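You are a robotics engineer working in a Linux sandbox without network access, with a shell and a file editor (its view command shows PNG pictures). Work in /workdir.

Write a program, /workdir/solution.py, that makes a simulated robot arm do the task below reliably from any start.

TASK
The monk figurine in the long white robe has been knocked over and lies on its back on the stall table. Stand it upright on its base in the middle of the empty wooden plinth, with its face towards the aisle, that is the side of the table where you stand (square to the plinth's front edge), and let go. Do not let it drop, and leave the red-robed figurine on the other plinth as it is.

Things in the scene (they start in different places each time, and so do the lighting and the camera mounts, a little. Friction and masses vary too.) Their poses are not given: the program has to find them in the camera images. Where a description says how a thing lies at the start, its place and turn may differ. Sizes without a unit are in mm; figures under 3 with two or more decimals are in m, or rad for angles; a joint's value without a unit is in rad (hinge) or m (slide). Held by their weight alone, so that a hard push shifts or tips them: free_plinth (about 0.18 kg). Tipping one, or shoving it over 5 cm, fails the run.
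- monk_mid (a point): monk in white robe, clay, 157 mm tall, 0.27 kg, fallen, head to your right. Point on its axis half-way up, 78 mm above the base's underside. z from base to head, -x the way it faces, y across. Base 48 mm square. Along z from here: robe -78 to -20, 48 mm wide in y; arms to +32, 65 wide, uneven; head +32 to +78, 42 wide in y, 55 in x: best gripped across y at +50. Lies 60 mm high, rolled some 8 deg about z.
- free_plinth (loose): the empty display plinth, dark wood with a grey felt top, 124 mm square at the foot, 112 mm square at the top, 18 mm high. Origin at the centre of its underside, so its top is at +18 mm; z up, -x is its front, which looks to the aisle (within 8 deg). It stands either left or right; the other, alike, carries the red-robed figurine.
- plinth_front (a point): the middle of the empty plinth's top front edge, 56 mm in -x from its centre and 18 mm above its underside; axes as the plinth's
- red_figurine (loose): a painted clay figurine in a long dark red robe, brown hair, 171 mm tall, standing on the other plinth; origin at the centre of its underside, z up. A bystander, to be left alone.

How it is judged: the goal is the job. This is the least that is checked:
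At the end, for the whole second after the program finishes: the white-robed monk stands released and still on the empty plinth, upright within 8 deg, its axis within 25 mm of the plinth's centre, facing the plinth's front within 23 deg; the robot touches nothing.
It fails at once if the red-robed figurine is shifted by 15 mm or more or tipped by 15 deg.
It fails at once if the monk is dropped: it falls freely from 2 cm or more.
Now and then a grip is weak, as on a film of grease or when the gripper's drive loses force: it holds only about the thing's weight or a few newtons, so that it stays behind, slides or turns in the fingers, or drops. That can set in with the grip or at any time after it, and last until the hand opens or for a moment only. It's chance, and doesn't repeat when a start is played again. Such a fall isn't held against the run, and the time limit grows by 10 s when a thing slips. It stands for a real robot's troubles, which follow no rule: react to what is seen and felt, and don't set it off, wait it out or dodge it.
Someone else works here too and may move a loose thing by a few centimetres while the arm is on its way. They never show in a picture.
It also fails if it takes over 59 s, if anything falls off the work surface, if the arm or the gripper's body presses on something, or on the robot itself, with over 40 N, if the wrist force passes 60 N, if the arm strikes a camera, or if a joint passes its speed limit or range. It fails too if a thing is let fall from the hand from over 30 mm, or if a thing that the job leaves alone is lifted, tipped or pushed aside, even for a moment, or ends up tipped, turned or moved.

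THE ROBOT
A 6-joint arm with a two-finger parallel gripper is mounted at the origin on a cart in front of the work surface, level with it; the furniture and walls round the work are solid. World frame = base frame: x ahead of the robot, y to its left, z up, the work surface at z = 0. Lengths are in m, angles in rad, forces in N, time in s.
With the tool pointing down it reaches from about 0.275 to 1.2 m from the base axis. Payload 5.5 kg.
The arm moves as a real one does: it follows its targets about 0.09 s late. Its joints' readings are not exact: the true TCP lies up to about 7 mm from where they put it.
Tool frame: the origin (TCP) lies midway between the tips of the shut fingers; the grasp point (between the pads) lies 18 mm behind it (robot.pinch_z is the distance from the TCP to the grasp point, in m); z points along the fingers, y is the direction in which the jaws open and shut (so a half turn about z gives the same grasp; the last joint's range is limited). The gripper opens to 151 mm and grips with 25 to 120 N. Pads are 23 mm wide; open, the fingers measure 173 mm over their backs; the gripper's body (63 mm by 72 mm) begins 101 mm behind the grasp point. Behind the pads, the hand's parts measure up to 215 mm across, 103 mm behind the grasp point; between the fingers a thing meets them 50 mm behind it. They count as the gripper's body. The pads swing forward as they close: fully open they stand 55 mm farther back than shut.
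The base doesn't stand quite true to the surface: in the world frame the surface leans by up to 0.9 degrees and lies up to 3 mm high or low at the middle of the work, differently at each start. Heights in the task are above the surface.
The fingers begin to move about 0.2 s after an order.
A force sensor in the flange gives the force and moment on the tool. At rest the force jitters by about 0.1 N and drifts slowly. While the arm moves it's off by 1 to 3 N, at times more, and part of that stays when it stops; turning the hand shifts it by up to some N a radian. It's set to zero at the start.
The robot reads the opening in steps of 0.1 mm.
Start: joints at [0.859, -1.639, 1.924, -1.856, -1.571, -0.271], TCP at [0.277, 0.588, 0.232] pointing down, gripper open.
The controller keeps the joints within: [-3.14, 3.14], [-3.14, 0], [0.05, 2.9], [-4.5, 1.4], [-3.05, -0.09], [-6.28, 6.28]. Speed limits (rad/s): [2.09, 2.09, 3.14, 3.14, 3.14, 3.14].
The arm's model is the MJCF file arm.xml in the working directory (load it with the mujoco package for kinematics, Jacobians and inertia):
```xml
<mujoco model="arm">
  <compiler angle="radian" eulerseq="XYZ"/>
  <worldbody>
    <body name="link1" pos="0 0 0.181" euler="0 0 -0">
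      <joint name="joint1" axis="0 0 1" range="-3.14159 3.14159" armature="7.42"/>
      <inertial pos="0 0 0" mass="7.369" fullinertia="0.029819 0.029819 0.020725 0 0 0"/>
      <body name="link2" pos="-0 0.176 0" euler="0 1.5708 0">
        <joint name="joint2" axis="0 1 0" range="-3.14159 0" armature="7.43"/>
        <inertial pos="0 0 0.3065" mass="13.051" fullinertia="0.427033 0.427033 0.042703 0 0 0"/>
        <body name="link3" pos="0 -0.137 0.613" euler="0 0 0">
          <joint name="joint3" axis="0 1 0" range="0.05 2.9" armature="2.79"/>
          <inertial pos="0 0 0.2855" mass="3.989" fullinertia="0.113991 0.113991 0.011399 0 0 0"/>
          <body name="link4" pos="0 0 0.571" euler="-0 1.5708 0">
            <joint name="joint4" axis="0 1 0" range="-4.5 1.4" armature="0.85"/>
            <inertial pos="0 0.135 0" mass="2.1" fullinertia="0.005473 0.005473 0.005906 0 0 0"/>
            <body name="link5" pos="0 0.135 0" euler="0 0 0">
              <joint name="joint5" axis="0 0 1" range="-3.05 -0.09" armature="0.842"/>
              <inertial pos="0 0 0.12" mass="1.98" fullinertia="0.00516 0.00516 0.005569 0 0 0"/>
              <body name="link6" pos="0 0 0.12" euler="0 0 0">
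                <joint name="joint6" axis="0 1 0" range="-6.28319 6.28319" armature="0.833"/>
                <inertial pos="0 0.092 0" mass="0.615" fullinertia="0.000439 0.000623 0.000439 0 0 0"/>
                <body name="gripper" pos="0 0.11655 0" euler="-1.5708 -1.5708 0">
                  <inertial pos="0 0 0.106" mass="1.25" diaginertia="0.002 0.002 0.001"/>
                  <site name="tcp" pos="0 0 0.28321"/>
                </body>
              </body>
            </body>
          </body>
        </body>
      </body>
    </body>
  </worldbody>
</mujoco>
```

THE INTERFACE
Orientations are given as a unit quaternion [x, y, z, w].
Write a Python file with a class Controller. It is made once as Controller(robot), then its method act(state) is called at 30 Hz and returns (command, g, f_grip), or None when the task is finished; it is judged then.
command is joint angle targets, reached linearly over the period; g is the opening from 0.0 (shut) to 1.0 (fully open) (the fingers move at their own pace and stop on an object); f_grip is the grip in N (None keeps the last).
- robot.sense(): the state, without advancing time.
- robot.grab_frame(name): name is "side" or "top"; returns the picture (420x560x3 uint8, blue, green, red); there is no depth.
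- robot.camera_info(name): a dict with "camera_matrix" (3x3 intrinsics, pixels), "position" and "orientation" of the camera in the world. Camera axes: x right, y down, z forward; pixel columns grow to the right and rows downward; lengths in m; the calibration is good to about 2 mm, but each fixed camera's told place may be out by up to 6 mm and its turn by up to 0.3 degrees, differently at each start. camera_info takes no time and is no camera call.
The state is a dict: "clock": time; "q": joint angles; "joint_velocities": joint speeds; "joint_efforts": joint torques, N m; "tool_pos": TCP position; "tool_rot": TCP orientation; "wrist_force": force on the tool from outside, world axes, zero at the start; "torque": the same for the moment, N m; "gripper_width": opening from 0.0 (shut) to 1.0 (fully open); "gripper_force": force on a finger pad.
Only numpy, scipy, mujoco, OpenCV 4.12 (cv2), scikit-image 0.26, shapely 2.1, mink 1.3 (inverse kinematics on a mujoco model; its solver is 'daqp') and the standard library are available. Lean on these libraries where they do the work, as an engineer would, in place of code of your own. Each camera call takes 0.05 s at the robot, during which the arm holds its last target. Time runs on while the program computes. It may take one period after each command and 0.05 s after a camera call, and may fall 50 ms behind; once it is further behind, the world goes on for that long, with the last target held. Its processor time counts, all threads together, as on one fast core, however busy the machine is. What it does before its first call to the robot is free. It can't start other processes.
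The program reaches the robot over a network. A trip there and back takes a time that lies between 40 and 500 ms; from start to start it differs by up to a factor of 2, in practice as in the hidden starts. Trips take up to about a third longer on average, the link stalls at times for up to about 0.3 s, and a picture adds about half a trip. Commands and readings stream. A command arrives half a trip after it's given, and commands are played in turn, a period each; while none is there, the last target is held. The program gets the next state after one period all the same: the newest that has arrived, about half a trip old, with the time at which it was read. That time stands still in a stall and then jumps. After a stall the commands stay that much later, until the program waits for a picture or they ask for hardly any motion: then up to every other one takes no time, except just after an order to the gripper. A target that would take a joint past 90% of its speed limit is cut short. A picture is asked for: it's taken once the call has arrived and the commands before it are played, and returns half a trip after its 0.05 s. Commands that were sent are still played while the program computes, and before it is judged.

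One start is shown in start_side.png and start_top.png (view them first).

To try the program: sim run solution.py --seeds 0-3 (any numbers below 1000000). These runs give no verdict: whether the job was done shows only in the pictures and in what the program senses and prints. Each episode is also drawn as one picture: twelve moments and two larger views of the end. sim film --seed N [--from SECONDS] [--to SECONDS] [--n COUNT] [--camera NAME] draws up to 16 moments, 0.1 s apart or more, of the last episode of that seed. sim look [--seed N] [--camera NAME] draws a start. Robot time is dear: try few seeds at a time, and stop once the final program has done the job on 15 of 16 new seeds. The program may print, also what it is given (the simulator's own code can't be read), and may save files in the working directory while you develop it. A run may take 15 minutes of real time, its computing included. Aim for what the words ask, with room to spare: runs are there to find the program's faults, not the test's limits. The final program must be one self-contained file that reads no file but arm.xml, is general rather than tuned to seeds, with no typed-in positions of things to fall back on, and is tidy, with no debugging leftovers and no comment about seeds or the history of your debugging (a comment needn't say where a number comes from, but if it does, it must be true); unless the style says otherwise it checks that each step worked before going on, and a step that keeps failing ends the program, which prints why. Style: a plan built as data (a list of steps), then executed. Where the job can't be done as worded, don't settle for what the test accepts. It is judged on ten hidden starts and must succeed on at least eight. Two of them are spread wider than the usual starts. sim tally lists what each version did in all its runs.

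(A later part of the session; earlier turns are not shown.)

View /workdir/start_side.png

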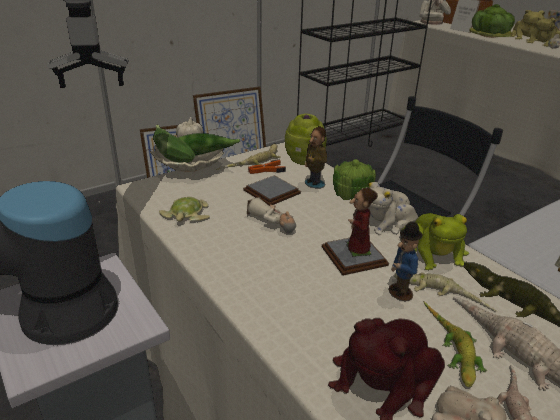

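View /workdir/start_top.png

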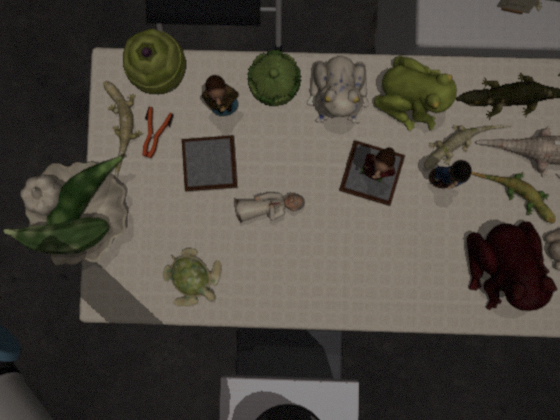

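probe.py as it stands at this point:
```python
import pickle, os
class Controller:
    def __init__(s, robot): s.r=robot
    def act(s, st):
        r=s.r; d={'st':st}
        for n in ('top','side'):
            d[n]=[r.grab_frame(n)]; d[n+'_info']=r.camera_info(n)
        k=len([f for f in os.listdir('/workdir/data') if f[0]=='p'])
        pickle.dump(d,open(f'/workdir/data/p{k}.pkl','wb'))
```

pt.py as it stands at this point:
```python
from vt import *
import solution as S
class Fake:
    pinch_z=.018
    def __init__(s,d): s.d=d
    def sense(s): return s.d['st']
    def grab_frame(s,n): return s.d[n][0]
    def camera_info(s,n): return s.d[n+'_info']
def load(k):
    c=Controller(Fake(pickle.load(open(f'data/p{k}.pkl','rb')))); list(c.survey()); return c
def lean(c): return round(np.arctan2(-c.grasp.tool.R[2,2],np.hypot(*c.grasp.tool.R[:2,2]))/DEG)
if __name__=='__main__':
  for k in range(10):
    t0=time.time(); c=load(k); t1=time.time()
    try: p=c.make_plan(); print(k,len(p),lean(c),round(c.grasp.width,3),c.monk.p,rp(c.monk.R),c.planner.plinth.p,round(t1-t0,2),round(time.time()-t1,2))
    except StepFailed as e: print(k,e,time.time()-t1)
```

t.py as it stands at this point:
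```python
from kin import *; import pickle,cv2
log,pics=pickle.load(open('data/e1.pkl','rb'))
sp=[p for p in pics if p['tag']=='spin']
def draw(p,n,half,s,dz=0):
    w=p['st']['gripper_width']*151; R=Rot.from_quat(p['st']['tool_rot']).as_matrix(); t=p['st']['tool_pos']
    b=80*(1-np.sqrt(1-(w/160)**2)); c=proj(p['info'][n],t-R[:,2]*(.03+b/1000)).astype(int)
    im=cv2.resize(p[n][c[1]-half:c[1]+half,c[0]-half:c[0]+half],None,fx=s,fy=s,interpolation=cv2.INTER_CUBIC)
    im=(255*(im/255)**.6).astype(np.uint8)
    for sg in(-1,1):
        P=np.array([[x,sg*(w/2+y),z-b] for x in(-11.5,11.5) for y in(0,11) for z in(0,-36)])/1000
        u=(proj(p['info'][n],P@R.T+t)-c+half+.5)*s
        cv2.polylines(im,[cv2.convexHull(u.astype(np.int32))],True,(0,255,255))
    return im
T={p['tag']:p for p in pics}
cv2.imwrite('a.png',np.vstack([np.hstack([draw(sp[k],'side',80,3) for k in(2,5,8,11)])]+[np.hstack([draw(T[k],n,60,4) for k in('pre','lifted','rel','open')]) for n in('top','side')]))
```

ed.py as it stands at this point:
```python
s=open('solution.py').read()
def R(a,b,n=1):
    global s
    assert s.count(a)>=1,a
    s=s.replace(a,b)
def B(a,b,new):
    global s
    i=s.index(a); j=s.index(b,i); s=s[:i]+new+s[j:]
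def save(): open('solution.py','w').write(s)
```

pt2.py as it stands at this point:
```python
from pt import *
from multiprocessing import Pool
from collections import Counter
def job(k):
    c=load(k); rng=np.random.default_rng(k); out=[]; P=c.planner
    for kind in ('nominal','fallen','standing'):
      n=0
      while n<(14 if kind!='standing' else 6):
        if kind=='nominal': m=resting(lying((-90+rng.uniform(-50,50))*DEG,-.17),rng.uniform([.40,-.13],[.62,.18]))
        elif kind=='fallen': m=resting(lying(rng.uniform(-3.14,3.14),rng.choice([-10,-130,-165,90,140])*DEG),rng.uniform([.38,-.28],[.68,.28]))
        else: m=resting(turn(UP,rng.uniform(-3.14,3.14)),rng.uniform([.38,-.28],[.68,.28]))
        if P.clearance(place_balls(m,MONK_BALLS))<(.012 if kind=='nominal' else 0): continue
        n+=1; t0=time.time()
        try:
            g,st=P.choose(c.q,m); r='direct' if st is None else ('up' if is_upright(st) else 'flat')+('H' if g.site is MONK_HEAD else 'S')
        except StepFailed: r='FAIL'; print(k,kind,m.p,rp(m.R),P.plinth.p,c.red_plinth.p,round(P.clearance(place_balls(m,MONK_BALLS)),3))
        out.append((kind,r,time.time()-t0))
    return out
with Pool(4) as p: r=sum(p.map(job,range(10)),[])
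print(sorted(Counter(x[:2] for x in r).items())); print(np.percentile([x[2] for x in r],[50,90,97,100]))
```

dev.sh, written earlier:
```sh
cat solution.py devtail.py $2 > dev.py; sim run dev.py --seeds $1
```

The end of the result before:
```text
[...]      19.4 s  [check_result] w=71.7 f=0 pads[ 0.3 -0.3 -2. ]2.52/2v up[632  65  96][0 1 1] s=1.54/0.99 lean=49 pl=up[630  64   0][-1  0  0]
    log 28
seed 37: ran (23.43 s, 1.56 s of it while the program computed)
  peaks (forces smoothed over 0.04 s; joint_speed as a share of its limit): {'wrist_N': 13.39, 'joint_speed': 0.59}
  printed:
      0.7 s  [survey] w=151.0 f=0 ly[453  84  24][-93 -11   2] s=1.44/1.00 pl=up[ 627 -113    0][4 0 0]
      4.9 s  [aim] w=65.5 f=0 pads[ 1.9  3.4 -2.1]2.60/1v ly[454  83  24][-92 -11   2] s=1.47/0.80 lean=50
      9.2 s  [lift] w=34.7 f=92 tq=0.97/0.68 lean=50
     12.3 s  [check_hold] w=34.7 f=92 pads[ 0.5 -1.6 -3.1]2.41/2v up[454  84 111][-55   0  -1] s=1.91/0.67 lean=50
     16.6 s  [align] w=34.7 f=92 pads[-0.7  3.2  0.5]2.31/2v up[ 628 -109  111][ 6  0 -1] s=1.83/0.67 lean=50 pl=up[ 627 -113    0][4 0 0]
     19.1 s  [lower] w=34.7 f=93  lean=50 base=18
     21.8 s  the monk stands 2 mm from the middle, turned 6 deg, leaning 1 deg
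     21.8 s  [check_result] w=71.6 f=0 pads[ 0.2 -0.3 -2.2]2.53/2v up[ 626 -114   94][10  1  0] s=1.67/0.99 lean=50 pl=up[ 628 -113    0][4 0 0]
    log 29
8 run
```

```bash
cd /workdir; sim film --seed 32 --from 2.4 --to 3.45 --n 8; ls -t pics | head -3; cp pics/$(ls -t pics | head -1) a.png; cp pics/film_*_32.png b.png 2>/dev/null; sim run probe.py --seeds 32; cat > t.py <<'E'
from pt import *
c=load(10); c.make_plan(); print(c.grasp.lean,c.stopover)
so=backed_off(c.monk@c.grasp.tool,STANDOFF); path=c.planner.travel(c.q,so,c.grasp.opening,c.monk)
for q in path[-7:]:
    T,s,f,w=c.arm.balls(q); print(q,T.p,round(gap_between(w,s),3),round(gap_between(f,s),3),c.arm.config.data.body('link4').xpos,c.arm.config.data.body('link5').xpos,round((np.vstack([f,w])@[0,0,1,-1]).min(),3), round(c.planner.clearance(w),3))
E
python t.py; ls pics | grep _32
```

View /workdir/a.png

```text
picture: /workdir/pics/part_0_32.png
part_0_32.png
film_41_37.png
film_41_36.png
seed 32: ran (1.79 s)
  peaks (forces smoothed over 0.04 s; joint_speed as a share of its limit): {'wrist_N': 0.03, 'joint_speed': 0.0}
1 run
import 0.7552940845489502
50 None
[-1.534 -2.041  2.477 -1.371 -1.105 -2.606] [ 0.358 -0.111  0.128] 0.104 0.102 [ 0.048 -0.238  0.486] [ 0.183 -0.233  0.486] 0.189 inf
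[-1.542 -1.97   2.473 -1.417 -1.098 -2.616] [ 0.36  -0.129  0.116] 0.117 0.102 [ 0.046 -0.261  0.471] [ 0.181 -0.257  0.471] 0.175 inf
[-1.548 -1.907  2.469 -1.458 -1.091 -2.624] [ 0.362 -0.145  0.103] 0.129 0.103 [ 0.045 -0.28   0.455] [ 0.18  -0.277  0.455] 0.161 inf
[-1.553 -1.852  2.467 -1.497 -1.086 -2.63 ] [ 0.363 -0.157  0.091] 0.14 0.103 [ 0.044 -0.295  0.44 ] [ 0.179 -0.293  0.44 ] 0.147 inf
[-1.556 -1.806  2.468 -1.533 -1.082 -2.634] [ 0.364 -0.166  0.079] 0.149 0.103 [ 0.044 -0.307  0.426] [ 0.179 -0.305  0.426] 0.134 inf
[-1.558 -1.77   2.473 -1.567 -1.079 -2.637] [ 0.365 -0.172  0.067] 0.154 0.102 [ 0.043 -0.314  0.413] [ 0.178 -0.312  0.413] 0.121 inf
[-1.558 -1.744  2.482 -1.6   -1.079 -2.638] [ 0.365 -0.174  0.055] 0.157 0.101 [ 0.043 -0.316  0.401] [ 0.178 -0.315  0.401] 0.109 inf
film_41_32.png
part_0_32.png
```

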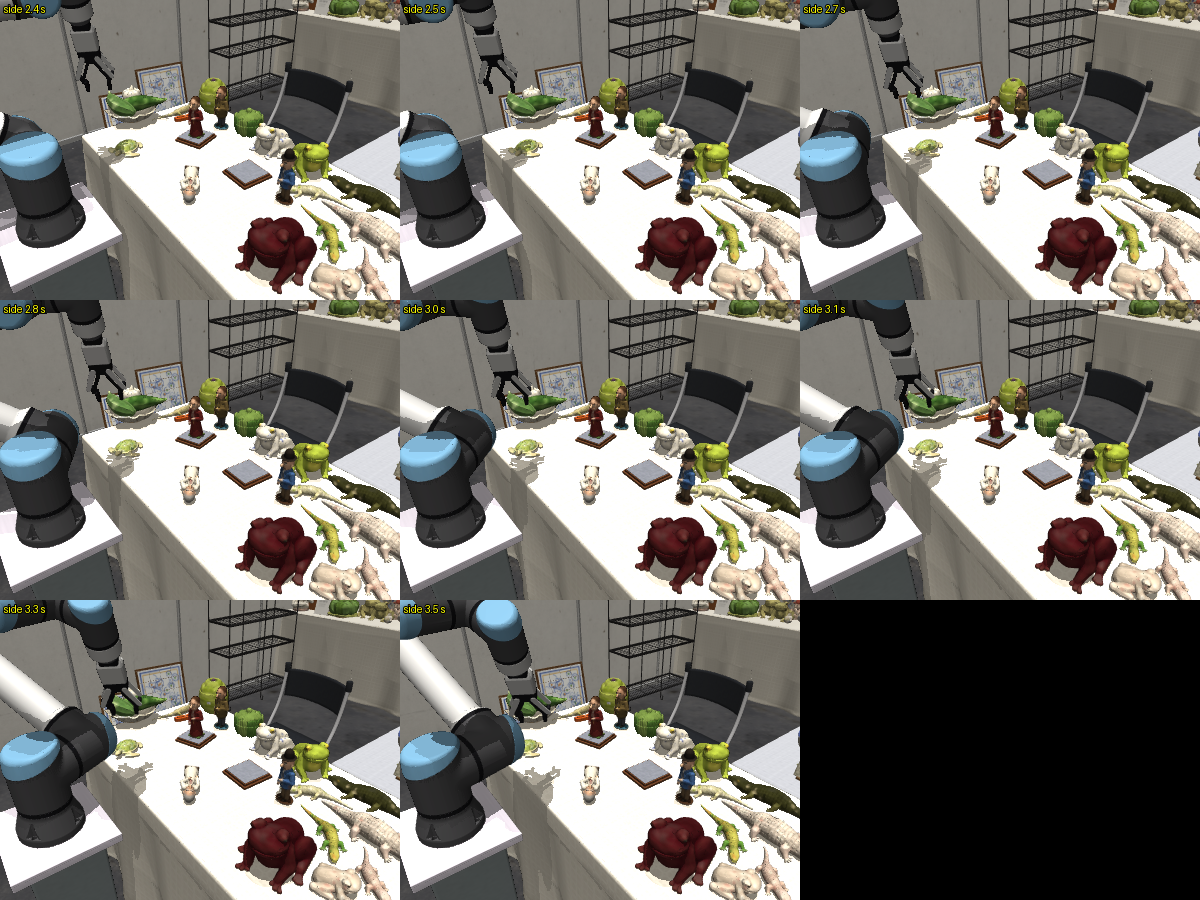

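```bash
cd /workdir; cat > t.py <<'E'
from pt import *
c=load(10); c.make_plan()
so=backed_off(c.monk@c.grasp.tool,STANDOFF); path=c.planner.travel(c.q,so,c.grasp.opening,c.monk)
tg=c.arm.timed(path,.55,.6)
for i in range(45,100,4):
    q=tg[i];T,s,f,w=c.arm.balls(q); h=np.vstack([place_balls(T,linkage_balls(.065)),place_balls(T,pad_balls(.065))]); print(round(i/30+.95,2),q,T.p,round(gap_between(w,s),3),round(gap_between(h,s),3),c.arm.config.data.body('link3').xpos)
# closest approaches that were harmless
A=Arm()
for k in range(0,30):
    log=pickle.load(open(f'logs/{k}.pkl','rb'))[0]; g=[]
    for t,q,st in log[::5]:
        T,s,f,w=A.balls(q); g.append((gap_between(w,s),gap_between(place_balls(T,linkage_balls(.065)),s),A.config.data.body('link3').xpos[0],2.9-q[2]))
    print(k,np.min(g,0),end=' | ')
E
python t.py
```

View /workdir/pics/film_41_32.png

```text
import 0.7724709510803223
2.45 [-0.63  -2.611  2.416 -1.37  -1.132 -1.643] [0.323 0.19  0.239] 0.134 0.094 [-0.404  0.343  0.491]
2.58 [-0.795 -2.639  2.417 -1.263 -1.115 -1.821] [0.326 0.167 0.234] 0.113 0.073 [-0.348  0.411  0.476]
2.72 [-0.961 -2.652  2.419 -1.163 -1.111 -2.   ] [0.329 0.143 0.227] 0.095 0.054 [-0.278  0.466  0.469]
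2.85 [-1.127 -2.644  2.425 -1.084 -1.118 -2.178] [0.332 0.114 0.219] 0.078 0.038 [-0.196  0.503  0.473]
2.98 [-1.293 -2.594  2.44  -1.047 -1.132 -2.352] [0.337 0.073 0.207] 0.062 0.02 [-0.106  0.514  0.5  ]
3.12 [-1.432 -2.446  2.468 -1.11  -1.137 -2.496] [0.344 0.009 0.184] 0.054 0.006 [-0.027  0.471  0.574]
3.25 [-1.492 -2.28   2.48  -1.216 -1.127 -2.558] [ 0.35  -0.044  0.163] 0.067 0.017 [0.007 0.401 0.646]
3.38 [-1.524 -2.115  2.48  -1.323 -1.112 -2.594] [ 0.356 -0.091  0.139] 0.091 0.043 [0.024 0.319 0.705]
3.52 [-1.544 -1.951  2.472 -1.429 -1.096 -2.619] [ 0.361 -0.134  0.112] 0.121 0.078 [0.033 0.228 0.75 ]
3.65 [-1.555 -1.815  2.468 -1.526 -1.083 -2.633] [ 0.364 -0.165  0.081] 0.147 0.11 [0.037 0.149 0.776]
3.78 [-1.558 -1.752  2.479 -1.589 -1.079 -2.637] [ 0.365 -0.174  0.059] 0.156 0.123 [0.038 0.111 0.784]
3.92 [-1.558 -1.744  2.482 -1.6   -1.079 -2.638] [ 0.365 -0.174  0.055] 0.157 0.125 [0.038 0.106 0.785]
Traceback (most recent call last):
  File "/workdir/t.py", line 6, in <module>
    q=tg[i];T,s,f,w=c.arm.balls(q); h=np.vstack([place_balls(T,linkage_balls(.065)),place_balls(T,pad_balls(.065))]); print(round(i/30+.95,2),q,T.p,round(gap_between(w,s),3),round(gap_between(h,s),3),c.arm.config.data.body('link3').xpos)
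      ~~^^^
IndexError: index 93 is out of bounds for axis 0 with size 90
```

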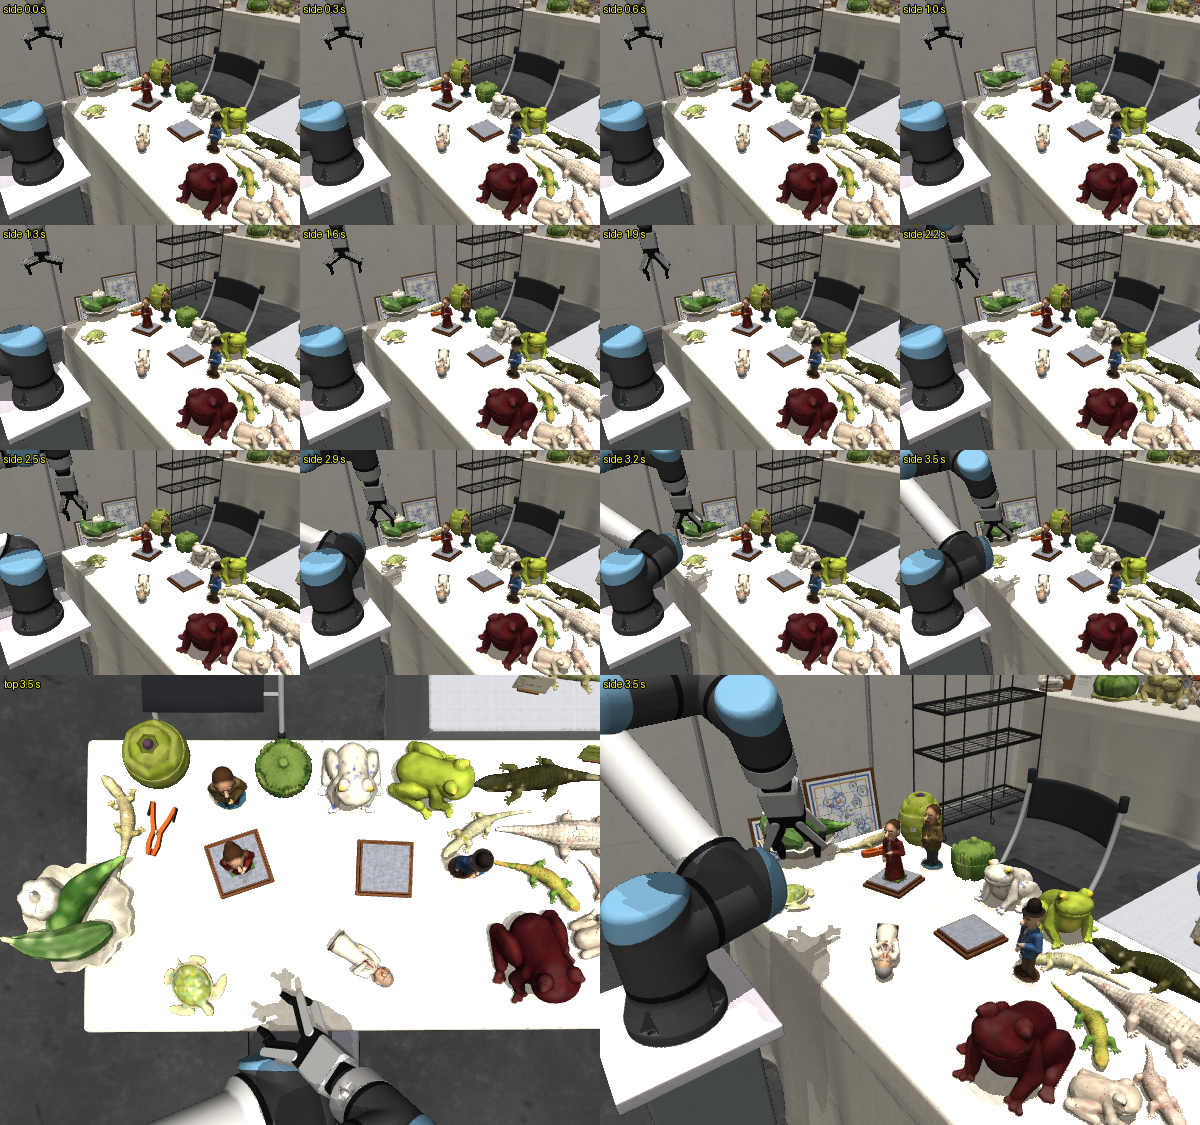

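```bash
cd /workdir; cat > e.py <<'E'
from ed import *
R('("link2", (0, -0.1, 0), (0, 0.02, 0), 0.08)','("link2", (0, -0.1, 0), (0, 0.035, 0), 0.085)')
R("JOINT_LOW = np.array([-3.14, -3.14, 0.05, -4.5, -3.05, -6.28]) + 0.08","# The shoulder's range is cut short so that the elbow stays out of the unseen space behind the base.\nJOINT_LOW = np.array([-3.14, -2.35, 0.05, -4.5, -3.05, -6.28]) + 0.08")
R('''        gaps = [gap_between(wrist, shoulder), (body[:, 2] - body[:, 3]).min(), self.clearance(tips) + PAD_ALLOWANCE]
''','''        gaps = [(body[:, 2] - body[:, 3]).min(), self.clearance(tips) + PAD_ALLOWANCE]
''')
R("        return min(self.clearance(body), *gaps)","        gaps.append(gap_between(np.vstack([body[len(forearm):], tips]), shoulder) - SELF_MARGIN)\n        return min(self.clearance(body), *gaps)")
R("PAD_ALLOWANCE = ","SELF_MARGIN = 0.015                            # more, between the wrist or hand and the shoulder\nPAD_ALLOWANCE = ")
B("def blend(","def backed_off",'''def blend(a, b, rise=0.0, outward=0.0):
    """Poses from `a` to `b`, on a path that bows up by `rise` and away from the robot by `outward`."""
    bow = rise * UP + outward * X
    count = 3 + int((np.linalg.norm(b.p - a.p) + 2 * np.linalg.norm(bow)) / 0.035
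                    + Rotation.from_matrix(a.R.T @ b.R).magnitude() / 0.2)
    s = np.linspace(0, 1, count)
    eased = 3 * s ** 2 - 2 * s ** 3 if rise else s
    rotations = Slerp([0, 1], Rotation.from_matrix([a.R, b.R]))(eased).as_matrix()
    return [Pose(R, a.p + e * (b.p - a.p) + 4 * t * (1 - t) * bow) for R, e, t in zip(rotations, eased, s)]


''')
R('''        return self.first_clear(q, (blend(start, tool, least + rise) for rise in (0, 0.08, 0.18)), opening, None, loose)''','''        bows = (0, 0), (0.08, 0), (0.03, 0.1), (0.18, 0.08)
        return self.first_clear(q, (blend(start, tool, least + rise, least + outward) for rise, outward in bows),
                                opening, None, loose)''')
R('''        choices = ([pose @ grasp.tool for pose in blend(monk, goal, rise)] for rise in (0, 0.04, 0.1, 0.22))''','''        bows = (0, 0), (0, 0.04), (0, -0.04), (0.04, 0), (0.1, 0), (0.22, 0.04)
        choices = ([pose @ grasp.tool for pose in blend(monk, goal, *bow)] for bow in bows)''')
save()
E
python e.py; cat > t.py <<'E'
from pt import *
for k in range(11):
    c=load(k); c.make_plan()
    so=backed_off(c.monk@c.grasp.tool,STANDOFF); path=c.planner.travel(c.q,so,c.grasp.opening,c.monk); g=[]
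    for q in path:
        T,s,f,w=c.arm.balls(q); g.append((gap_between(w,s),gap_between(place_balls(T,linkage_balls(.065)),s),q[1]))
    print(k,c.grasp.lean,c.stopover is None,len(c.arm.timed(path,.55,.6))/30,np.min(g,0))
A=Arm()
for k in range(0,30):
    log=pickle.load(open(f'logs/{k}.pkl','rb'))[0]; g=[]
    for t,q,st in log[::5]:
        T,s,f,w=A.balls(q); g.append((gap_between(w,s),gap_between(place_balls(T,linkage_balls(.065)),s),q[1],2.9-q[2]))
    print(k,np.min(g,0),end=' | ')
E
python t.py; OMP_NUM_THREADS=1 python pt2.py; python lg.py s 24; python lg.py t 24 17 21 4
```

View /workdir/a.png

```text
import 0.7595419883728027
0 45 True 1.9666666666666666 [ 0.372  0.344 -1.794]
1 50 True 2.1 [ 0.297  0.298 -1.934]
2 50 True 2.0 [ 0.347  0.305 -1.866]
  0.0 s  no room to take the monk straight to the plinth: moving it first
3 15 False 1.9333333333333333 [ 0.318  0.367 -1.791]
4 50 True 2.2 [ 0.166  0.168 -2.112]
5 50 True 2.0 [ 0.362  0.352 -1.828]
6 50 True 2.2 [ 0.166  0.13  -2.12 ]
7 50 True 2.3666666666666667 [ 0.171  0.134 -2.191]
8 50 True 2.466666666666667 [ 0.364  0.308 -1.996]
9 50 True 2.1 [ 0.256  0.246 -1.962]
10 50 True 2.566666666666667 [ 0.147  0.114 -2.09 ]
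0 [ 0.14   0.215 -2.052  0.274] | 1 [ 0.154  0.197 -2.18   0.298] | 2 [ 0.183  0.277 -1.963  0.355] | 3 [ 0.053  0.165 -2.283  0.12 ] | 4 [ 0.11   0.242 -2.206  0.217] | 5 [ 0.148  0.121 -2.381  0.285] | 6 [ 0.116  0.066 -2.382  0.279] | 7 [ 0.088  0.078 -2.37   0.182] | 8 [ 0.096  0.045 -2.479  0.263] | 9 [ 0.131  0.12  -2.401  0.258] | 10 [ 0.175  0.17  -2.246  0.337] | 11 [ 0.118  0.17  -2.194  0.236] | 12 [ 0.095  0.044 -2.473  0.242] | 13 [ 0.084  0.078 -2.369  0.173] | 14 [ 0.257  0.205 -2.116  0.636] | 15 [ 0.134  0.13  -2.248  0.262] | 16 [ 0.116  0.137 -2.215  0.23 ] | 17 [ 0.174  0.276 -1.942  0.34 ] | 18 [ 0.174  0.276 -1.942  0.34 ] | 19 [ 0.112  0.17  -2.221  0.224] | 20 [ 0.067  0.225 -2.386  0.146] | 21 [ 0.172  0.128 -2.245  0.335] | 22 [ 0.084  0.14  -2.314  0.175] | 23 [ 0.093  0.041 -2.471  0.187] | 24 [ 0.074  0.073 -2.391  0.155] | 25 [ 0.097  0.193 -2.219  0.197] | 26 [ 0.109  0.112 -2.265  0.219] | 27 [ 0.094  0.108 -2.339  0.191] | 28 [ 0.125  0.092 -2.399  0.248] | 29 [ 0.083  0.132 -2.223  0.173] | import 0.8187344074249268
2 fallen [ 0.675 -0.03   0.028] [-159.2  -10.     1.4] [0.589 0.239 0.   ] [ 0.668 -0.135  0.   ] 0.008
8 standing [ 0.612 -0.204  0.078] [  0. 180.  90.] [0.628 0.065 0.   ] [ 0.643 -0.105  0.   ] 0.002
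1 fallen [ 0.669 -0.196  0.029] [ 50.1 140.   -2.1] [ 0.542 -0.138  0.   ] [0.633 0.22  0.   ] 0.016
3 fallen [ 0.529 -0.21   0.036] [-108.6   90.    -1.7] [0.654 0.119 0.   ] [ 0.633 -0.115  0.   ] 0.006
3 fallen [0.494 0.229 0.036] [86.8 90.  -1.7] [0.654 0.119 0.   ] [ 0.633 -0.115  0.   ] 0.043
3 fallen [ 0.525 -0.088  0.036] [-88.6  90.   -1.7] [0.654 0.119 0.   ] [ 0.633 -0.115  0.   ] 0.015
3 standing [ 0.556 -0.183  0.078] [  0. 180.  90.] [0.654 0.119 0.   ] [ 0.633 -0.115  0.   ] 0.003
[(('fallen', 'FAIL'), 5), (('fallen', 'direct'), 68), (('fallen', 'flatH'), 24), (('fallen', 'flatS'), 33), (('fallen', 'upH'), 10), (('nominal', 'direct'), 102), (('nominal', 'flatH'), 27), (('nominal', 'flatS'), 11), (('standing', 'FAIL'), 2), (('standing', 'direct'), 58)]
[0.043 0.398 0.787 3.584]
import 0.8496003150939941
import 0.8310577869415283
align 17.01 [ 569.1 -159.   167.9] [ 569.5 -157.1  160.5] [-2.3 -3.  -4. ] [-0.58  2.54  0.05] 34.5 92
lower 17.15 [ 569.1 -159.1  168.1] [ 569.2 -158.3  164.9] [-2.  -3.6 -3.9] [-0.73  2.5  -0.01] 34.5 92
lower 17.26 [ 569.1 -159.1  168.1] [ 569.  -159.   167.3] [-1.9 -4.2 -3.5] [-0.79  2.49 -0.04] 34.5 92
lower 17.41 [ 569.1 -159.1  168.1] [ 569.  -159.1  167.9] [-1.8 -3.8 -3.7] [-0.75  2.52  0.01] 34.5 92
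lower 17.54 [ 569.1 -159.1  167.2] [ 568.9 -159.   167.8] [-2.  -3.7 -3.7] [-0.76  2.54  0.02] 34.5 92
lower 17.68 [ 569.1 -159.1  163.9] [ 568.9 -159.   167.8] [-2.  -3.6 -3.7] [-0.76  2.53  0.01] 34.5 92
lower 17.82 [ 569.1 -159.1  160.6] [ 569.  -159.   166.3] [-1.9 -3.5 -3.3] [-0.75  2.51  0.01] 34.5 92
lower 17.95 [ 569.1 -159.1  157.2] [ 568.9 -159.   162.9] [-2.  -3.7 -3.5] [-0.76  2.53  0.03] 34.5 92
lower 18.07 [ 569.1 -159.1  155.1] [ 568.9 -159.   159.8] [-1.6 -3.8 -3.6] [-0.76  2.52  0.01] 34.5 92
lower 18.19 [ 569.1 -159.1  155.1] [ 568.9 -159.   156.9] [-1.7 -3.7 -3.6] [-0.75  2.53  0.01] 34.5 92
lower 18.35 [ 569.1 -159.1  153.1] [ 568.9 -158.9  154.8] [-1.9 -3.8 -3.5] [-0.75  2.54  0.02] 34.5 92
lower 18.48 [ 569.1 -159.1  153. ] [ 568.9 -159.   154.5] [-1.7 -3.8 -3.1] [-0.75  2.46  0.  ] 34.5 92
lower 18.61 [ 569.1 -159.1  151.2] [ 568.9 -158.9  152.8] [-1.5 -3.8 -3.6] [-0.76  2.57  0.03] 34.5 92
lower 18.74 [ 569.1 -159.1  150.9] [ 568.9 -159.   152.4] [-2.1 -4.  -3.5] [-0.74  2.48  0.01] 34.5 92
lower 18.88 [ 569.1 -159.1  149.3] [ 568.9 -159.   150.9] [-1.6 -3.8 -3.9] [-0.76  2.56  0.02] 34.5 92
lower 19.01 [ 569.1 -159.1  148.7] [ 568.9 -159.   150.4] [-1.7 -3.5 -3.3] [-0.75  2.5   0.02] 34.5 92
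lower 19.15 [ 569.1 -159.1  147.5] [ 568.9 -159.   148.9] [-1.9 -3.7 -3.8] [-0.77  2.55  0.01] 34.5 92
lower 19.28 [ 569.1 -159.1  146.7] [ 568.9 -159.   148.3] [-2.2 -3.5 -3.5] [-0.74  2.5   0.02] 34.5 92
lower 19.4 [ 569.1 -159.1  145.8] [ 568.9 -159.   147.2] [-1.8 -3.6 -3.7] [-0.76  2.55  0.02] 34.5 92
lower 19.54 [ 569.1 -159.1  144.6] [ 568.9 -159.   146.3] [-1.8 -3.5 -3.6] [-0.75  2.52  0.02] 34.5 92
lower 19.68 [ 569.1 -159.1  143.6] [ 568.9 -159.   145.2] [-2.1 -3.6 -3.4] [-0.75  2.51  0.02] 34.5 92
lower 19.8 [ 569.1 -159.1  142.6] [ 568.9 -158.9  144.3] [-1.6 -3.6 -3.5] [-0.75  2.52  0.01] 34.5 92
lower 19.95 [ 569.1 -159.1  141.7] [ 568.9 -159.   143.2] [-1.8 -3.4 -3.5] [-0.75  2.52  0.01] 34.5 92
lower 20.07 [ 569.1 -159.1  140.7] [ 568.9 -159.   142.3] [-1.6 -3.5 -3.7] [-0.76  2.52  0.01] 34.5 92
lower 20.22 [ 569.1 -159.1  139.8] [ 568.9 -159.   141.2] [-2.  -3.4 -3.5] [-0.75  2.53  0.01] 34.5 92
lower 20.34 [ 569.1 -159.1  138.7] [ 569.  -159.   140.3] [-1.5 -3.4 -0.5] [-0.34  1.75  0.15] 34.5 93
lower 20.48 [ 569.1 -159.1  140. ] [ 569.5 -159.1  140.1] [-1.5 -1.1  7.5] [ 0.96 -0.18  0.6 ] 34.5 93
lower 20.61 [ 569.1 -159.1  140. ] [ 569.5 -159.2  140.3] [-1.8 -1.7  2.7] [0.41 1.08 0.47] 34.5 93
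lower 20.75 [ 569.1 -159.1  140. ] [ 569.3 -159.1  140.3] [-1.5 -2.7  1.4] [0.08 1.27 0.32] 34.5 93
release 20.88 [ 569.1 -159.1  140. ] [ 569.2 -159.1  140.3] [-1.7 -2.7  1.6] [0.09 1.25 0.31] 34.5 93
```

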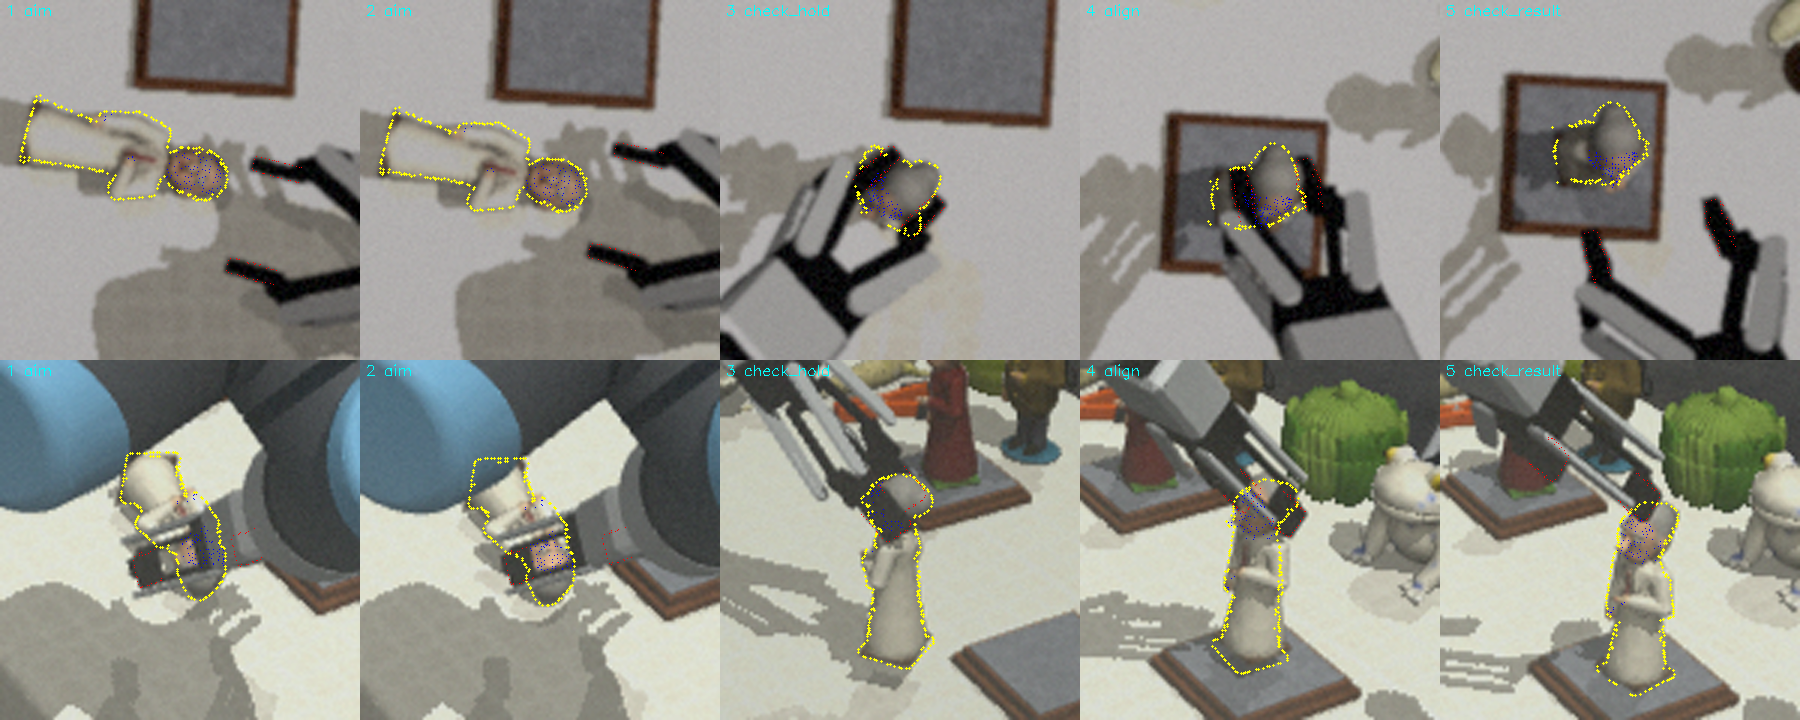

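```bash
cd /workdir; cat > e.py <<'E'
from ed import *
R("[-3.14, -2.35,","[-3.14, -2.5,")
R("STANDOFF = 0.06  ","STANDOFF = 0.075 ")
R("gap - 0.005, max(gap, 0) + 0.014","gap - 0.008, max(gap, 0) + 0.022")
R("def lowest(",'''def uprighted(R):
    """The monk's rotation after the least turn that makes it upright."""
    return Rotation.align_vectors(UP, R[:, 2])[0].as_matrix() @ R


def lowest(''')
R("        upright = turn(unit(np.cross(axis, UP)), angle_between(axis, UP)) @ monk.R\n","        upright = uprighted(monk.R)\n")
B("            monk = self.held_monk\n            upright = turn","            yield from self.lower()\n        elif",'''            yield from self.move(self.planner.set_aside(self.q, self.grasp), 2 * NEAR_SPEED)
''')
R("    def admits(",'''    def set_aside(self, q, grasp):
        """A path that brings the held monk upright over the nearest place where it can stand."""
        monk = self.arm.tool(q) @ grasp.tool.inverse()
        R = uprighted(monk.R)
        under_head = monk.apply(MONK_HEAD) - R @ MONK_HEAD
        for shift in sorted(grid(*2 * [np.linspace(-0.06, 0.06, 7)], [0.0]), key=np.linalg.norm):
            place = resting(R, under_head + shift)
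            if np.linalg.norm((place.p - self.plinth.p)[:2]) < 0.025:
                place = place.moved(PLINTH_HEIGHT * UP)
            elif self.clearance(place_balls(place, MONK_BALLS)) < 0.008:
                continue
            path = self.carry(q, grasp, Pose(R, np.r_[place.p[:2], max(place.p[2], under_head[2])]))
            if path is not None:
                return path
        return self.line(q, Pose(R, under_head) @ grasp.tool)

    def admits(''')
B("    def give_up(","zzzz" if False else "    def check_result(",'')
i=s.index("    def check_result(") if False else None
import ed
ed.s=ed.s[:ed.s.index("    def check_result(")]+'''    def check_result(self):
        yield from self.settle()
        views = self.look(self.monk.p)
        self.track_plinth(views)
        fit = refine_monk(views, Pose(self.goal.R, self.monk.p), 1.5 * DEG)
        if not fit.convincing(self.sure_score):
            raise StepFailed("the monk is not seen standing where it was put")
        self.monk = fit.pose
        self.judge()

    def judge(self):
        """Finish if the monk stands well on the plinth, or stands there with no time left to do better."""
        goal = standing_on(self.planner.plinth)
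        offset = np.linalg.norm((self.monk.p - goal.p)[:2])
        yaw, tilt = (angle_between(self.monk.R[:, i], goal.R[:, i]) for i in (0, 2))
        if tilt < 8 * DEG and offset < 0.04:
            self.say(f"the monk stands {offset / MM:.0f} mm from the plinth's middle, "
                     f"turned {yaw / DEG:.0f} deg, leaning {tilt / DEG:.0f} deg")
            self.done = (offset < 0.012 and yaw < 14 * DEG) or self.state["clock"] > LAST_TOUCH_UP

    def give_up(self):
        self.say("giving up: too many steps have failed")
        self.done = True
        yield
'''
R("        self.done = self.is_in_place()\n","        self.judge()\n")
R('''        rotations = [lying(side * 90 * DEG, roll) for side in (-1, 1)] + [turn(UP, yaw * DEG) for yaw in range(0, 360, 60)]''','''        rotations = [lying(side * 90 * DEG, roll) for side in (-1, 1)]
        rotations += [turn(UP, yaw * DEG) for yaw in range(0, 360, 60)]''')
R('''        self.grasp = make_grasp(self.monk, self.grasp.site, self.grasp.lean, self.tool, self.grasp.opening - self.grasp.width)''','''        _, site, lean, width, opening = self.grasp
        self.grasp = make_grasp(self.monk, site, lean, self.tool, opening - width)''')
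R('''        self.at_monk = True
        yield from self.move(self.planner.follow(self.q, poses), NEAR_SPEED,
                             lambda: np.linalg.norm(self.state["wrist_force"] - rest) > 8 and "the fingers hit something")
''','''
        def knocked():
            return np.linalg.norm(self.state["wrist_force"] - rest) > 8 and "the fingers hit something"

        self.at_monk = True
        yield from self.move(self.planner.follow(self.q, poses), NEAR_SPEED, knocked)
''')
R("which is not the head","which is not the monk's width")
R("round the head, feeling","round the monk, feeling")
R("            near = (np.linalg.norm(hover.p - self.monk.p) < 0.012 and angle_between(self.monk.R[:, 2], UP) < 5 * DEG)","            near = np.linalg.norm(hover.p - self.monk.p) < 0.015 and angle_between(self.monk.R[:, 2], UP) < 6 * DEG")
R("self.arm.tool(self.q).p[2] - self.arm.bias[2]","self.tool.p[2] - self.arm.bias[2]")
R('''        if fit.convincing(PLINTH_SCORE) and np.linalg.norm(fit.pose.p - self.red_plinth.p) > 0.1:
            self.planner.plinth = fit.pose
        return fit.convincing(PLINTH_SCORE)''','''        found = fit.convincing(PLINTH_SCORE) and np.linalg.norm(fit.pose.p - self.red_plinth.p) > 0.1
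        if found:
            self.planner.plinth = fit.pose
        return found''')
R("    def track_plinth(self, views):\n","    def track_plinth(self, views):\n        \"\"\"Follow the empty plinth in case it has been moved; returns whether it was seen.\"\"\"\n")
save()
E
python e.py; python -m pyflakes solution.py 2>&1 | head
cat > inj.py <<'E'

_C2=Controller
class Controller(_C2):
    n=0; m=0
    def mode(s): return MODE(s)
    def lift(s):
        s.n+=1
        if s.n==1 and s.mode()=='behind':
            s.opening=.05; s.holding=False; yield from s.pause(.4)
            yield from s.move(s.planner.line(s.q,s.tool.moved(.06*UP)),.14); s.opening=0.; s.holding=True; yield from s.pause(1); s.check_grip()
        if s.n==1 and s.mode()=='droop':
            s.opening=.0385; s.force=25.; yield from s.pause(.6); s.check_force=lambda: None
        yield from super().lift()
        if s.n==1 and s.mode()=='droop': raise StepFailed('injected')
    def check_hold(s):
        s.m+=1
        yield from super().check_hold()
        if s.m==1 and s.mode()=='hold': raise StepFailed('injected')
E
for m in behind:32 droop:40 hold:41; do (cat inj.py; echo "MODE=lambda s:'${m%:*}'") > inj2.py; sh dev.sh ${m#*:} inj2.py| cut -c1-170 | grep -v drawn; done
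```

```text
seed 32: ran (34.31 s, 3.26 s of it while the program computed)
  peaks (forces smoothed over 0.04 s; joint_speed as a share of its limit): {'wrist_N': 11.68, 'joint_speed': 0.6}
  printed:
      0.5 s  [survey] w=151.0 f=0 ly[ 419 -109   26][-129  -10    1] s=1.43/1.00 pl=up[ 624 -158    0][-2  0  0]
      4.8 s  [aim] w=65.5 f=0 pads[-2.  13.9 -4.1]2.87/1v ly[ 420 -109   26][-128  -10    1] s=1.36/0.56 lean=50
      8.1 s  [grip] w=34.4 f=92  lean=50
     10.4 s  [lift] w=0.0 f=0 tq=0.02/0.69 lean=50
     10.4 s  lift failed: the monk has left the fingers
     13.5 s  [locate] w=71.4 f=0 pads[-0.3 -3.3 -2.2]2.82/1v ly[ 417 -108   25][-126  -10    2] s=1.41/1.00 lean=50 pl=up[ 624 -158    0][-2  0  0]
     16.9 s  [aim] w=65.4 f=0 pads[-0.3  2.4 -1.9]2.86/1v ly[ 418 -107   25][-126  -10    2] s=1.38/0.50 lean=50
     20.1 s  [grip] w=34.5 f=92  lean=50
     21.3 s  [lift] w=34.4 f=93 tq=1.07/0.69 lean=50
     24.2 s  [check_hold] w=34.4 f=93 pads[-0.2 -2.1 -5.8]2.20/2v up[ 419 -110  111][-70  -1   0] s=1.87/0.67 lean=50
     27.8 s  [align] w=34.4 f=93 pads[0.8 0.5 1.6]2.35/2v up[ 623 -157  112][-4  0  0] s=1.74/0.63 lean=50 pl=up[ 623 -158    0][-2  0  0]
     30.5 s  [lower] w=34.4 f=93  lean=50 base=18
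     32.8 s  the monk stands 1 mm from the plinth's middle, turned 3 deg, leaning 0 deg
     32.8 s  [check_result] w=71.4 f=0 pads[-0.3 -0.3  0. ]2.80/2v up[ 624 -158   96][1 0 0] s=1.69/0.98 lean=50 pl=up[ 623 -158    0][-2  0  0]
    log 30
1 run
seed 40: ran (35.33 s, 3.36 s of it while the program computed)
  peaks (forces smoothed over 0.04 s; joint_speed as a share of its limit): {'wrist_N': 9.71, 'joint_speed': 0.6}
  printed:
      0.5 s  [survey] w=151.0 f=0 ly[421 -60  29][-115   -9    2] s=1.38/1.00 pl=up[ 602 -114    0][-7  0  0]
      4.8 s  [aim] w=65.3 f=0 pads[-8.4 -2.5  1.7]2.57/1v ly[422 -61  29][-115   -9    2] s=1.44/0.56 lean=50
      8.0 s  [grip] w=34.8 f=91  lean=50
      9.6 s  [lift] w=38.7 f=22 tq=0.61/0.69 lean=50
      9.6 s  lift failed: injected
     14.8 s  [locate] w=71.3 f=0 pads[-0.1 -0.  -0.3]2.64/1v ly[420 -63  30][-117  -10    3] s=1.39/1.00 lean=50 pl=up[ 602 -114    0][-7  0  0]
     17.9 s  [aim] w=65.4 f=0 pads[-0.2 -0.2 -0.3]2.56/1v ly[421 -64  30][-118  -10    3] s=1.44/0.54 lean=50
     21.1 s  [grip] w=34.5 f=92  lean=50
     22.1 s  [lift] w=34.4 f=92 tq=0.86/0.68 lean=50
     25.0 s  [check_hold] w=34.4 f=93 pads[-0.4 -0.3 -4.3]2.13/2v up[420 -62 109][-74   2  -1] s=1.79/0.64 lean=48
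     28.9 s  [align] w=34.4 f=93 pads[-1.4  1.2 -1.2]2.25/2v up[ 602 -112  110][-2 -1 -1] s=1.65/0.64 lean=49 pl=up[ 601 -114    0][-7  0  0]
     31.5 s  [lower] w=34.4 f=93  lean=49 base=19
     33.7 s  the monk stands 1 mm from the plinth's middle, turned 2 deg, leaning 2 deg
     33.7 s  [check_result] w=71.4 f=0 pads[ 0.8  0.1 -0.3]2.72/2v up[ 602 -115   97][-6  1  1] s=1.44/0.99 lean=49 pl=up[ 602 -114    0][-7  0  0]
    log 31
1 run
seed 41: ran (36.93 s, 3.73 s of it while the program computed)
  peaks (forces smoothed over 0.04 s; joint_speed as a share of its limit): {'wrist_N': 18.12, 'joint_speed': 0.59}; upsets: ['white_monk was moved 15 mm at 3.3 s']
  printed:
      0.7 s  [survey] w=151.0 f=0 ly[605 -33  33][-76 -12   2] s=1.27/1.00 pl=up[629 211   0][6 0 0]
      5.1 s  [aim] w=57.7 f=0 pads[-8.3  3.7 -1.4]2.12/2v ly[606 -48  33][-76 -12   2] s=1.13/0.97 lean=35
      5.1 s  aim failed: the monk has moved by 15 mm
      5.1 s  no room to take the monk straight to the plinth: moving it first
      7.8 s  [aim] w=65.6 f=0 pads[2.  2.4 3.1]1.57/1v ly[606 -48  33][-76 -12   2] s=1.19/1.00 lean=15
     11.4 s  [grip] w=35.2 f=91  lean=15
     12.6 s  [lift] w=35.0 f=92 tq=0.41/0.32 lean=15
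     16.3 s  [lower] w=35.0 f=93  lean=15 base=4
     19.8 s  [locate] w=71.7 f=0 pads[-0.2 -0.4 -2.7]2.91/1v ly[438  -1  31][-90 -11   3] s=1.41/1.00 lean=15 pl=up[629 211   0][6 0 0]
     23.5 s  [aim] w=65.5 f=0 pads[-0.2  0.1 -1.6]2.58/1v ly[438  -2  31][-90 -11   3] s=1.36/0.85 lean=45
     27.0 s  [grip] w=34.4 f=91  lean=45
     28.1 s  [lift] w=34.3 f=93 tq=0.89/0.64 lean=45
     31.2 s  [check_hold] w=34.3 f=93 pads[ 0.4 -1.1  0.7]2.36/2v up[439  -5 111][-46   2   1] s=1.76/0.72 lean=44
     31.2 s  check_hold failed: injected
     32.9 s  [lower] w=34.3 f=93  lean=44 base=22
     32.9 s  put_down failed: out of reach
     33.5 s  [lower] w=34.3 f=93  lean=44 base=22
     33.5 s  put_down failed: out of reach
     34.1 s  [lower] w=34.3 f=93  lean=44 base=22
     34.1 s  put_down failed: out of reach
     34.8 s  [lower] w=34.3 f=93  lean=44 base=22
     34.8 s  put_down failed: out of reach
     35.4 s  [lower] w=34.3 f=93  lean=44 base=22
     35.4 s  put_down failed: out of reach
     35.4 s  stopping: could not even withdraw
    log 32
1 run
```

```bash
cd /workdir; cat > e.py <<'E'
from ed import *
R("-3.05, -6.28]) + 0.08","-3.05, -6.28]) + 0.03"); R("-0.09, 6.28]) - 0.08","-0.09, 6.28]) - 0.03")
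R("        gaps = [(body[:, 2] - body[:, 3]).min(), self.clearance(tips) + PAD_ALLOWANCE]","        gaps = [(body[:, 2] - body[:, 3]).min(), self.clearance(tips) + PAD_ALLOWANCE,\n                JOINT_LEVER * np.minimum(q - JOINT_LOW, JOINT_HIGH - q).min()]")
R("PAD_ALLOWANCE = ","JOINT_LEVER = 0.18                             # counts the joint range left over as clearance, in m a radian\nPAD_ALLOWANCE = ")
B("    def set_aside(","    def admits(",'''    def set_aside(self, q, grasp):
        """A path that brings the held monk upright over the nearest place where it can be let go."""
        monk = self.arm.tool(q) @ grasp.tool.inverse()
        upright = uprighted(monk.R)
        under_head = monk.apply(MONK_HEAD) - upright @ MONK_HEAD
        shifts = sorted(grid(*2 * [np.linspace(-0.075, 0.075, 7)], [0.0]), key=np.linalg.norm)
        for shift, yaw in product(shifts, (0, -30, 30)):
            place = resting(turn(UP, yaw * DEG) @ upright, under_head + shift)
            if np.linalg.norm((place.p - self.plinth.p)[:2]) < 0.025:
                place = place.moved(PLINTH_HEIGHT * UP)
            elif self.clearance(place_balls(place, MONK_BALLS)) < 0.008:
                continue
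            if self.can_let_go(q, grasp, place):
                path = self.carry(q, grasp, place.moved(max(under_head[2] - place.p[2], 0) * UP))
                if path is not None:
                    return path
        return self.carry(q, grasp, standing_on(self.plinth).moved(HOVER * UP))

''')
R("goal.moved(-0.008 * UP)","goal.moved(-0.012 * UP)")
R("self.hand_doubt = 0.006","self.hand_doubt = 0.008                # how far the hand may be from where the joints put it")
R("np.linspace(-2.5, 2.5, 17)","np.linspace(-2.5, 2.5, 21)")
save()
E
python e.py; OMP_NUM_THREADS=1 python pt2.py; cat > t.py <<'E'
from pt import *
for k in (1,2,6):
  c=load(k); P=c.planner
  for x in (.47,.5,.53,.72):
    r=[]
    for y in (-.3,-.1,.05,.3):
        P.plinth=Pose(turn(UP,.2),np.array([x,y,0]))
        if min(np.linalg.norm(P.plinth.p-c.red_plinth.p),np.linalg.norm(P.plinth.p-c.monk.p)+.02)<.16: r.append('-'); continue
        try: g,st=P.choose(c.q,c.monk); r.append((g.lean,None if st is None else bool(is_upright(st))))
        except StepFailed: r.append('FAIL')
    print(k,x,r)
E
python t.py; (cat inj.py; echo "MODE=lambda s:'hold'") > inj2.py; sh dev.sh 41 inj2.py| cut -c1-170 | tail -22
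```

```text
import 1.1114776134490967
3 fallen [ 0.529 -0.21   0.036] [-108.6   90.    -1.7] [0.654 0.119 0.   ] [ 0.633 -0.115  0.   ] 0.006
3 fallen [0.494 0.229 0.036] [86.8 90.  -1.7] [0.654 0.119 0.   ] [ 0.633 -0.115  0.   ] 0.043
3 fallen [ 0.525 -0.088  0.036] [-88.6  90.   -1.7] [0.654 0.119 0.   ] [ 0.633 -0.115  0.   ] 0.015
3 standing [ 0.556 -0.183  0.078] [  0. 180.  90.] [0.654 0.119 0.   ] [ 0.633 -0.115  0.   ] 0.003
2 fallen [ 0.675 -0.03   0.028] [-159.2  -10.     1.4] [0.589 0.239 0.   ] [ 0.668 -0.135  0.   ] 0.008
8 standing [ 0.612 -0.204  0.078] [  0. 180.  90.] [0.628 0.065 0.   ] [ 0.643 -0.105  0.   ] 0.002
1 fallen [ 0.669 -0.196  0.029] [ 50.1 140.   -2.1] [ 0.542 -0.138  0.   ] [0.633 0.22  0.   ] 0.016
[(('fallen', 'FAIL'), 5), (('fallen', 'direct'), 72), (('fallen', 'flatH'), 20), (('fallen', 'flatS'), 33), (('fallen', 'upH'), 10), (('nominal', 'direct'), 112), (('nominal', 'flatH'), 19), (('nominal', 'flatS'), 9), (('standing', 'FAIL'), 2), (('standing', 'direct'), 58)]
[0.045 0.305 0.934 4.239]
import 1.052337408065796
1 0.47 [(50, None), (50, None), '-', (55, None)]
1 0.5 [(50, None), (50, None), '-', '-']
1 0.53 [(50, None), (50, None), '-', '-']
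1 0.72 ['FAIL', (50, None), '-', '-']
2 0.47 [(50, None), (50, None), '-', (50, None)]
2 0.5 [(50, None), (50, None), '-', (50, None)]
2 0.53 [(50, None), '-', '-', (50, None)]
2 0.72 ['FAIL', '-', 'FAIL', 'FAIL']
6 0.47 [(50, None), (60, None), '-', (50, None)]
6 0.5 [(50, None), (55, None), '-', (50, None)]
6 0.53 [(50, None), '-', '-', (50, None)]
6 0.72 ['FAIL', '-', 'FAIL', 'FAIL']
      7.7 s  [aim] w=65.6 f=0 pads[1.9 1.6 4. ]1.55/1v ly[605 -48  33][-76 -12   2] s=1.20/1.00 lean=15
     11.4 s  [grip] w=35.4 f=91  lean=15
     12.5 s  [lift] w=35.2 f=92 tq=0.43/0.32 lean=15
     16.3 s  [lower] w=35.3 f=92  lean=15 base=4
     19.7 s  [locate] w=71.7 f=0 pads[-1.  -1.6 -3.8]2.93/1v ly[437  -3  32][-90 -13   3] s=1.40/1.00 lean=15 pl=up[629 211   0][6 0 0]
     23.3 s  [aim] w=65.7 f=0 pads[ 0.4  0.9 -0.2]2.51/1v ly[438  -3  32][-89 -13   3] s=1.34/0.86 lean=45
     26.8 s  [grip] w=34.3 f=91  lean=45
     27.9 s  [lift] w=34.1 f=93 tq=0.89/0.64 lean=45
     31.0 s  [check_hold] w=34.1 f=93 pads[-0.  -1.2  0.9]2.35/2v up[438  -6 110][-47   2   1] s=1.80/0.71 lean=44
     31.0 s  check_hold failed: injected
     35.7 s  [lower] w=34.1 f=93  lean=44 base=3
     39.2 s  [locate] w=71.8 f=0 pads[ 2.1  0.3 -1.9]2.86/2v up[444  -6  81][-73  -1   0] s=1.64/1.00 lean=44 pl=up[629 210   0][7 0 0]
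     42.7 s  [aim] w=63.9 f=0 pads[-1.1  0.2  0.9]2.48/2v up[444  -6  81][-72  -1   0] s=1.59/1.00 lean=55
     46.3 s  [grip] w=34.8 f=91  lean=55
     47.4 s  [lift] w=34.7 f=93 tq=0.59/0.41 lean=55
     51.3 s  [align] w=34.7 f=93 pads[-6.3  2.5 -2.3]1.87/1v up[627 214 108][5 0 1] s=1.37/0.57 lean=55 pl=up[629 211   0][7 0 0]
     54.4 s  [lower] w=34.7 f=93  lean=55 base=17
     57.1 s  the monk stands 4 mm from the plinth's middle, turned 3 deg, leaning 1 deg
     57.1 s  [check_result] w=69.9 f=0 pads[ 3.7 -4.6 -1.5]2.54/2v up[626 207  97][ 4  1 -1] s=1.34/0.99 lean=55 pl=up[628 211   0][7 0 0]
    log 33
seed 41 drawn, picture: /workdir/pics/film_46_41.png
1 run
```

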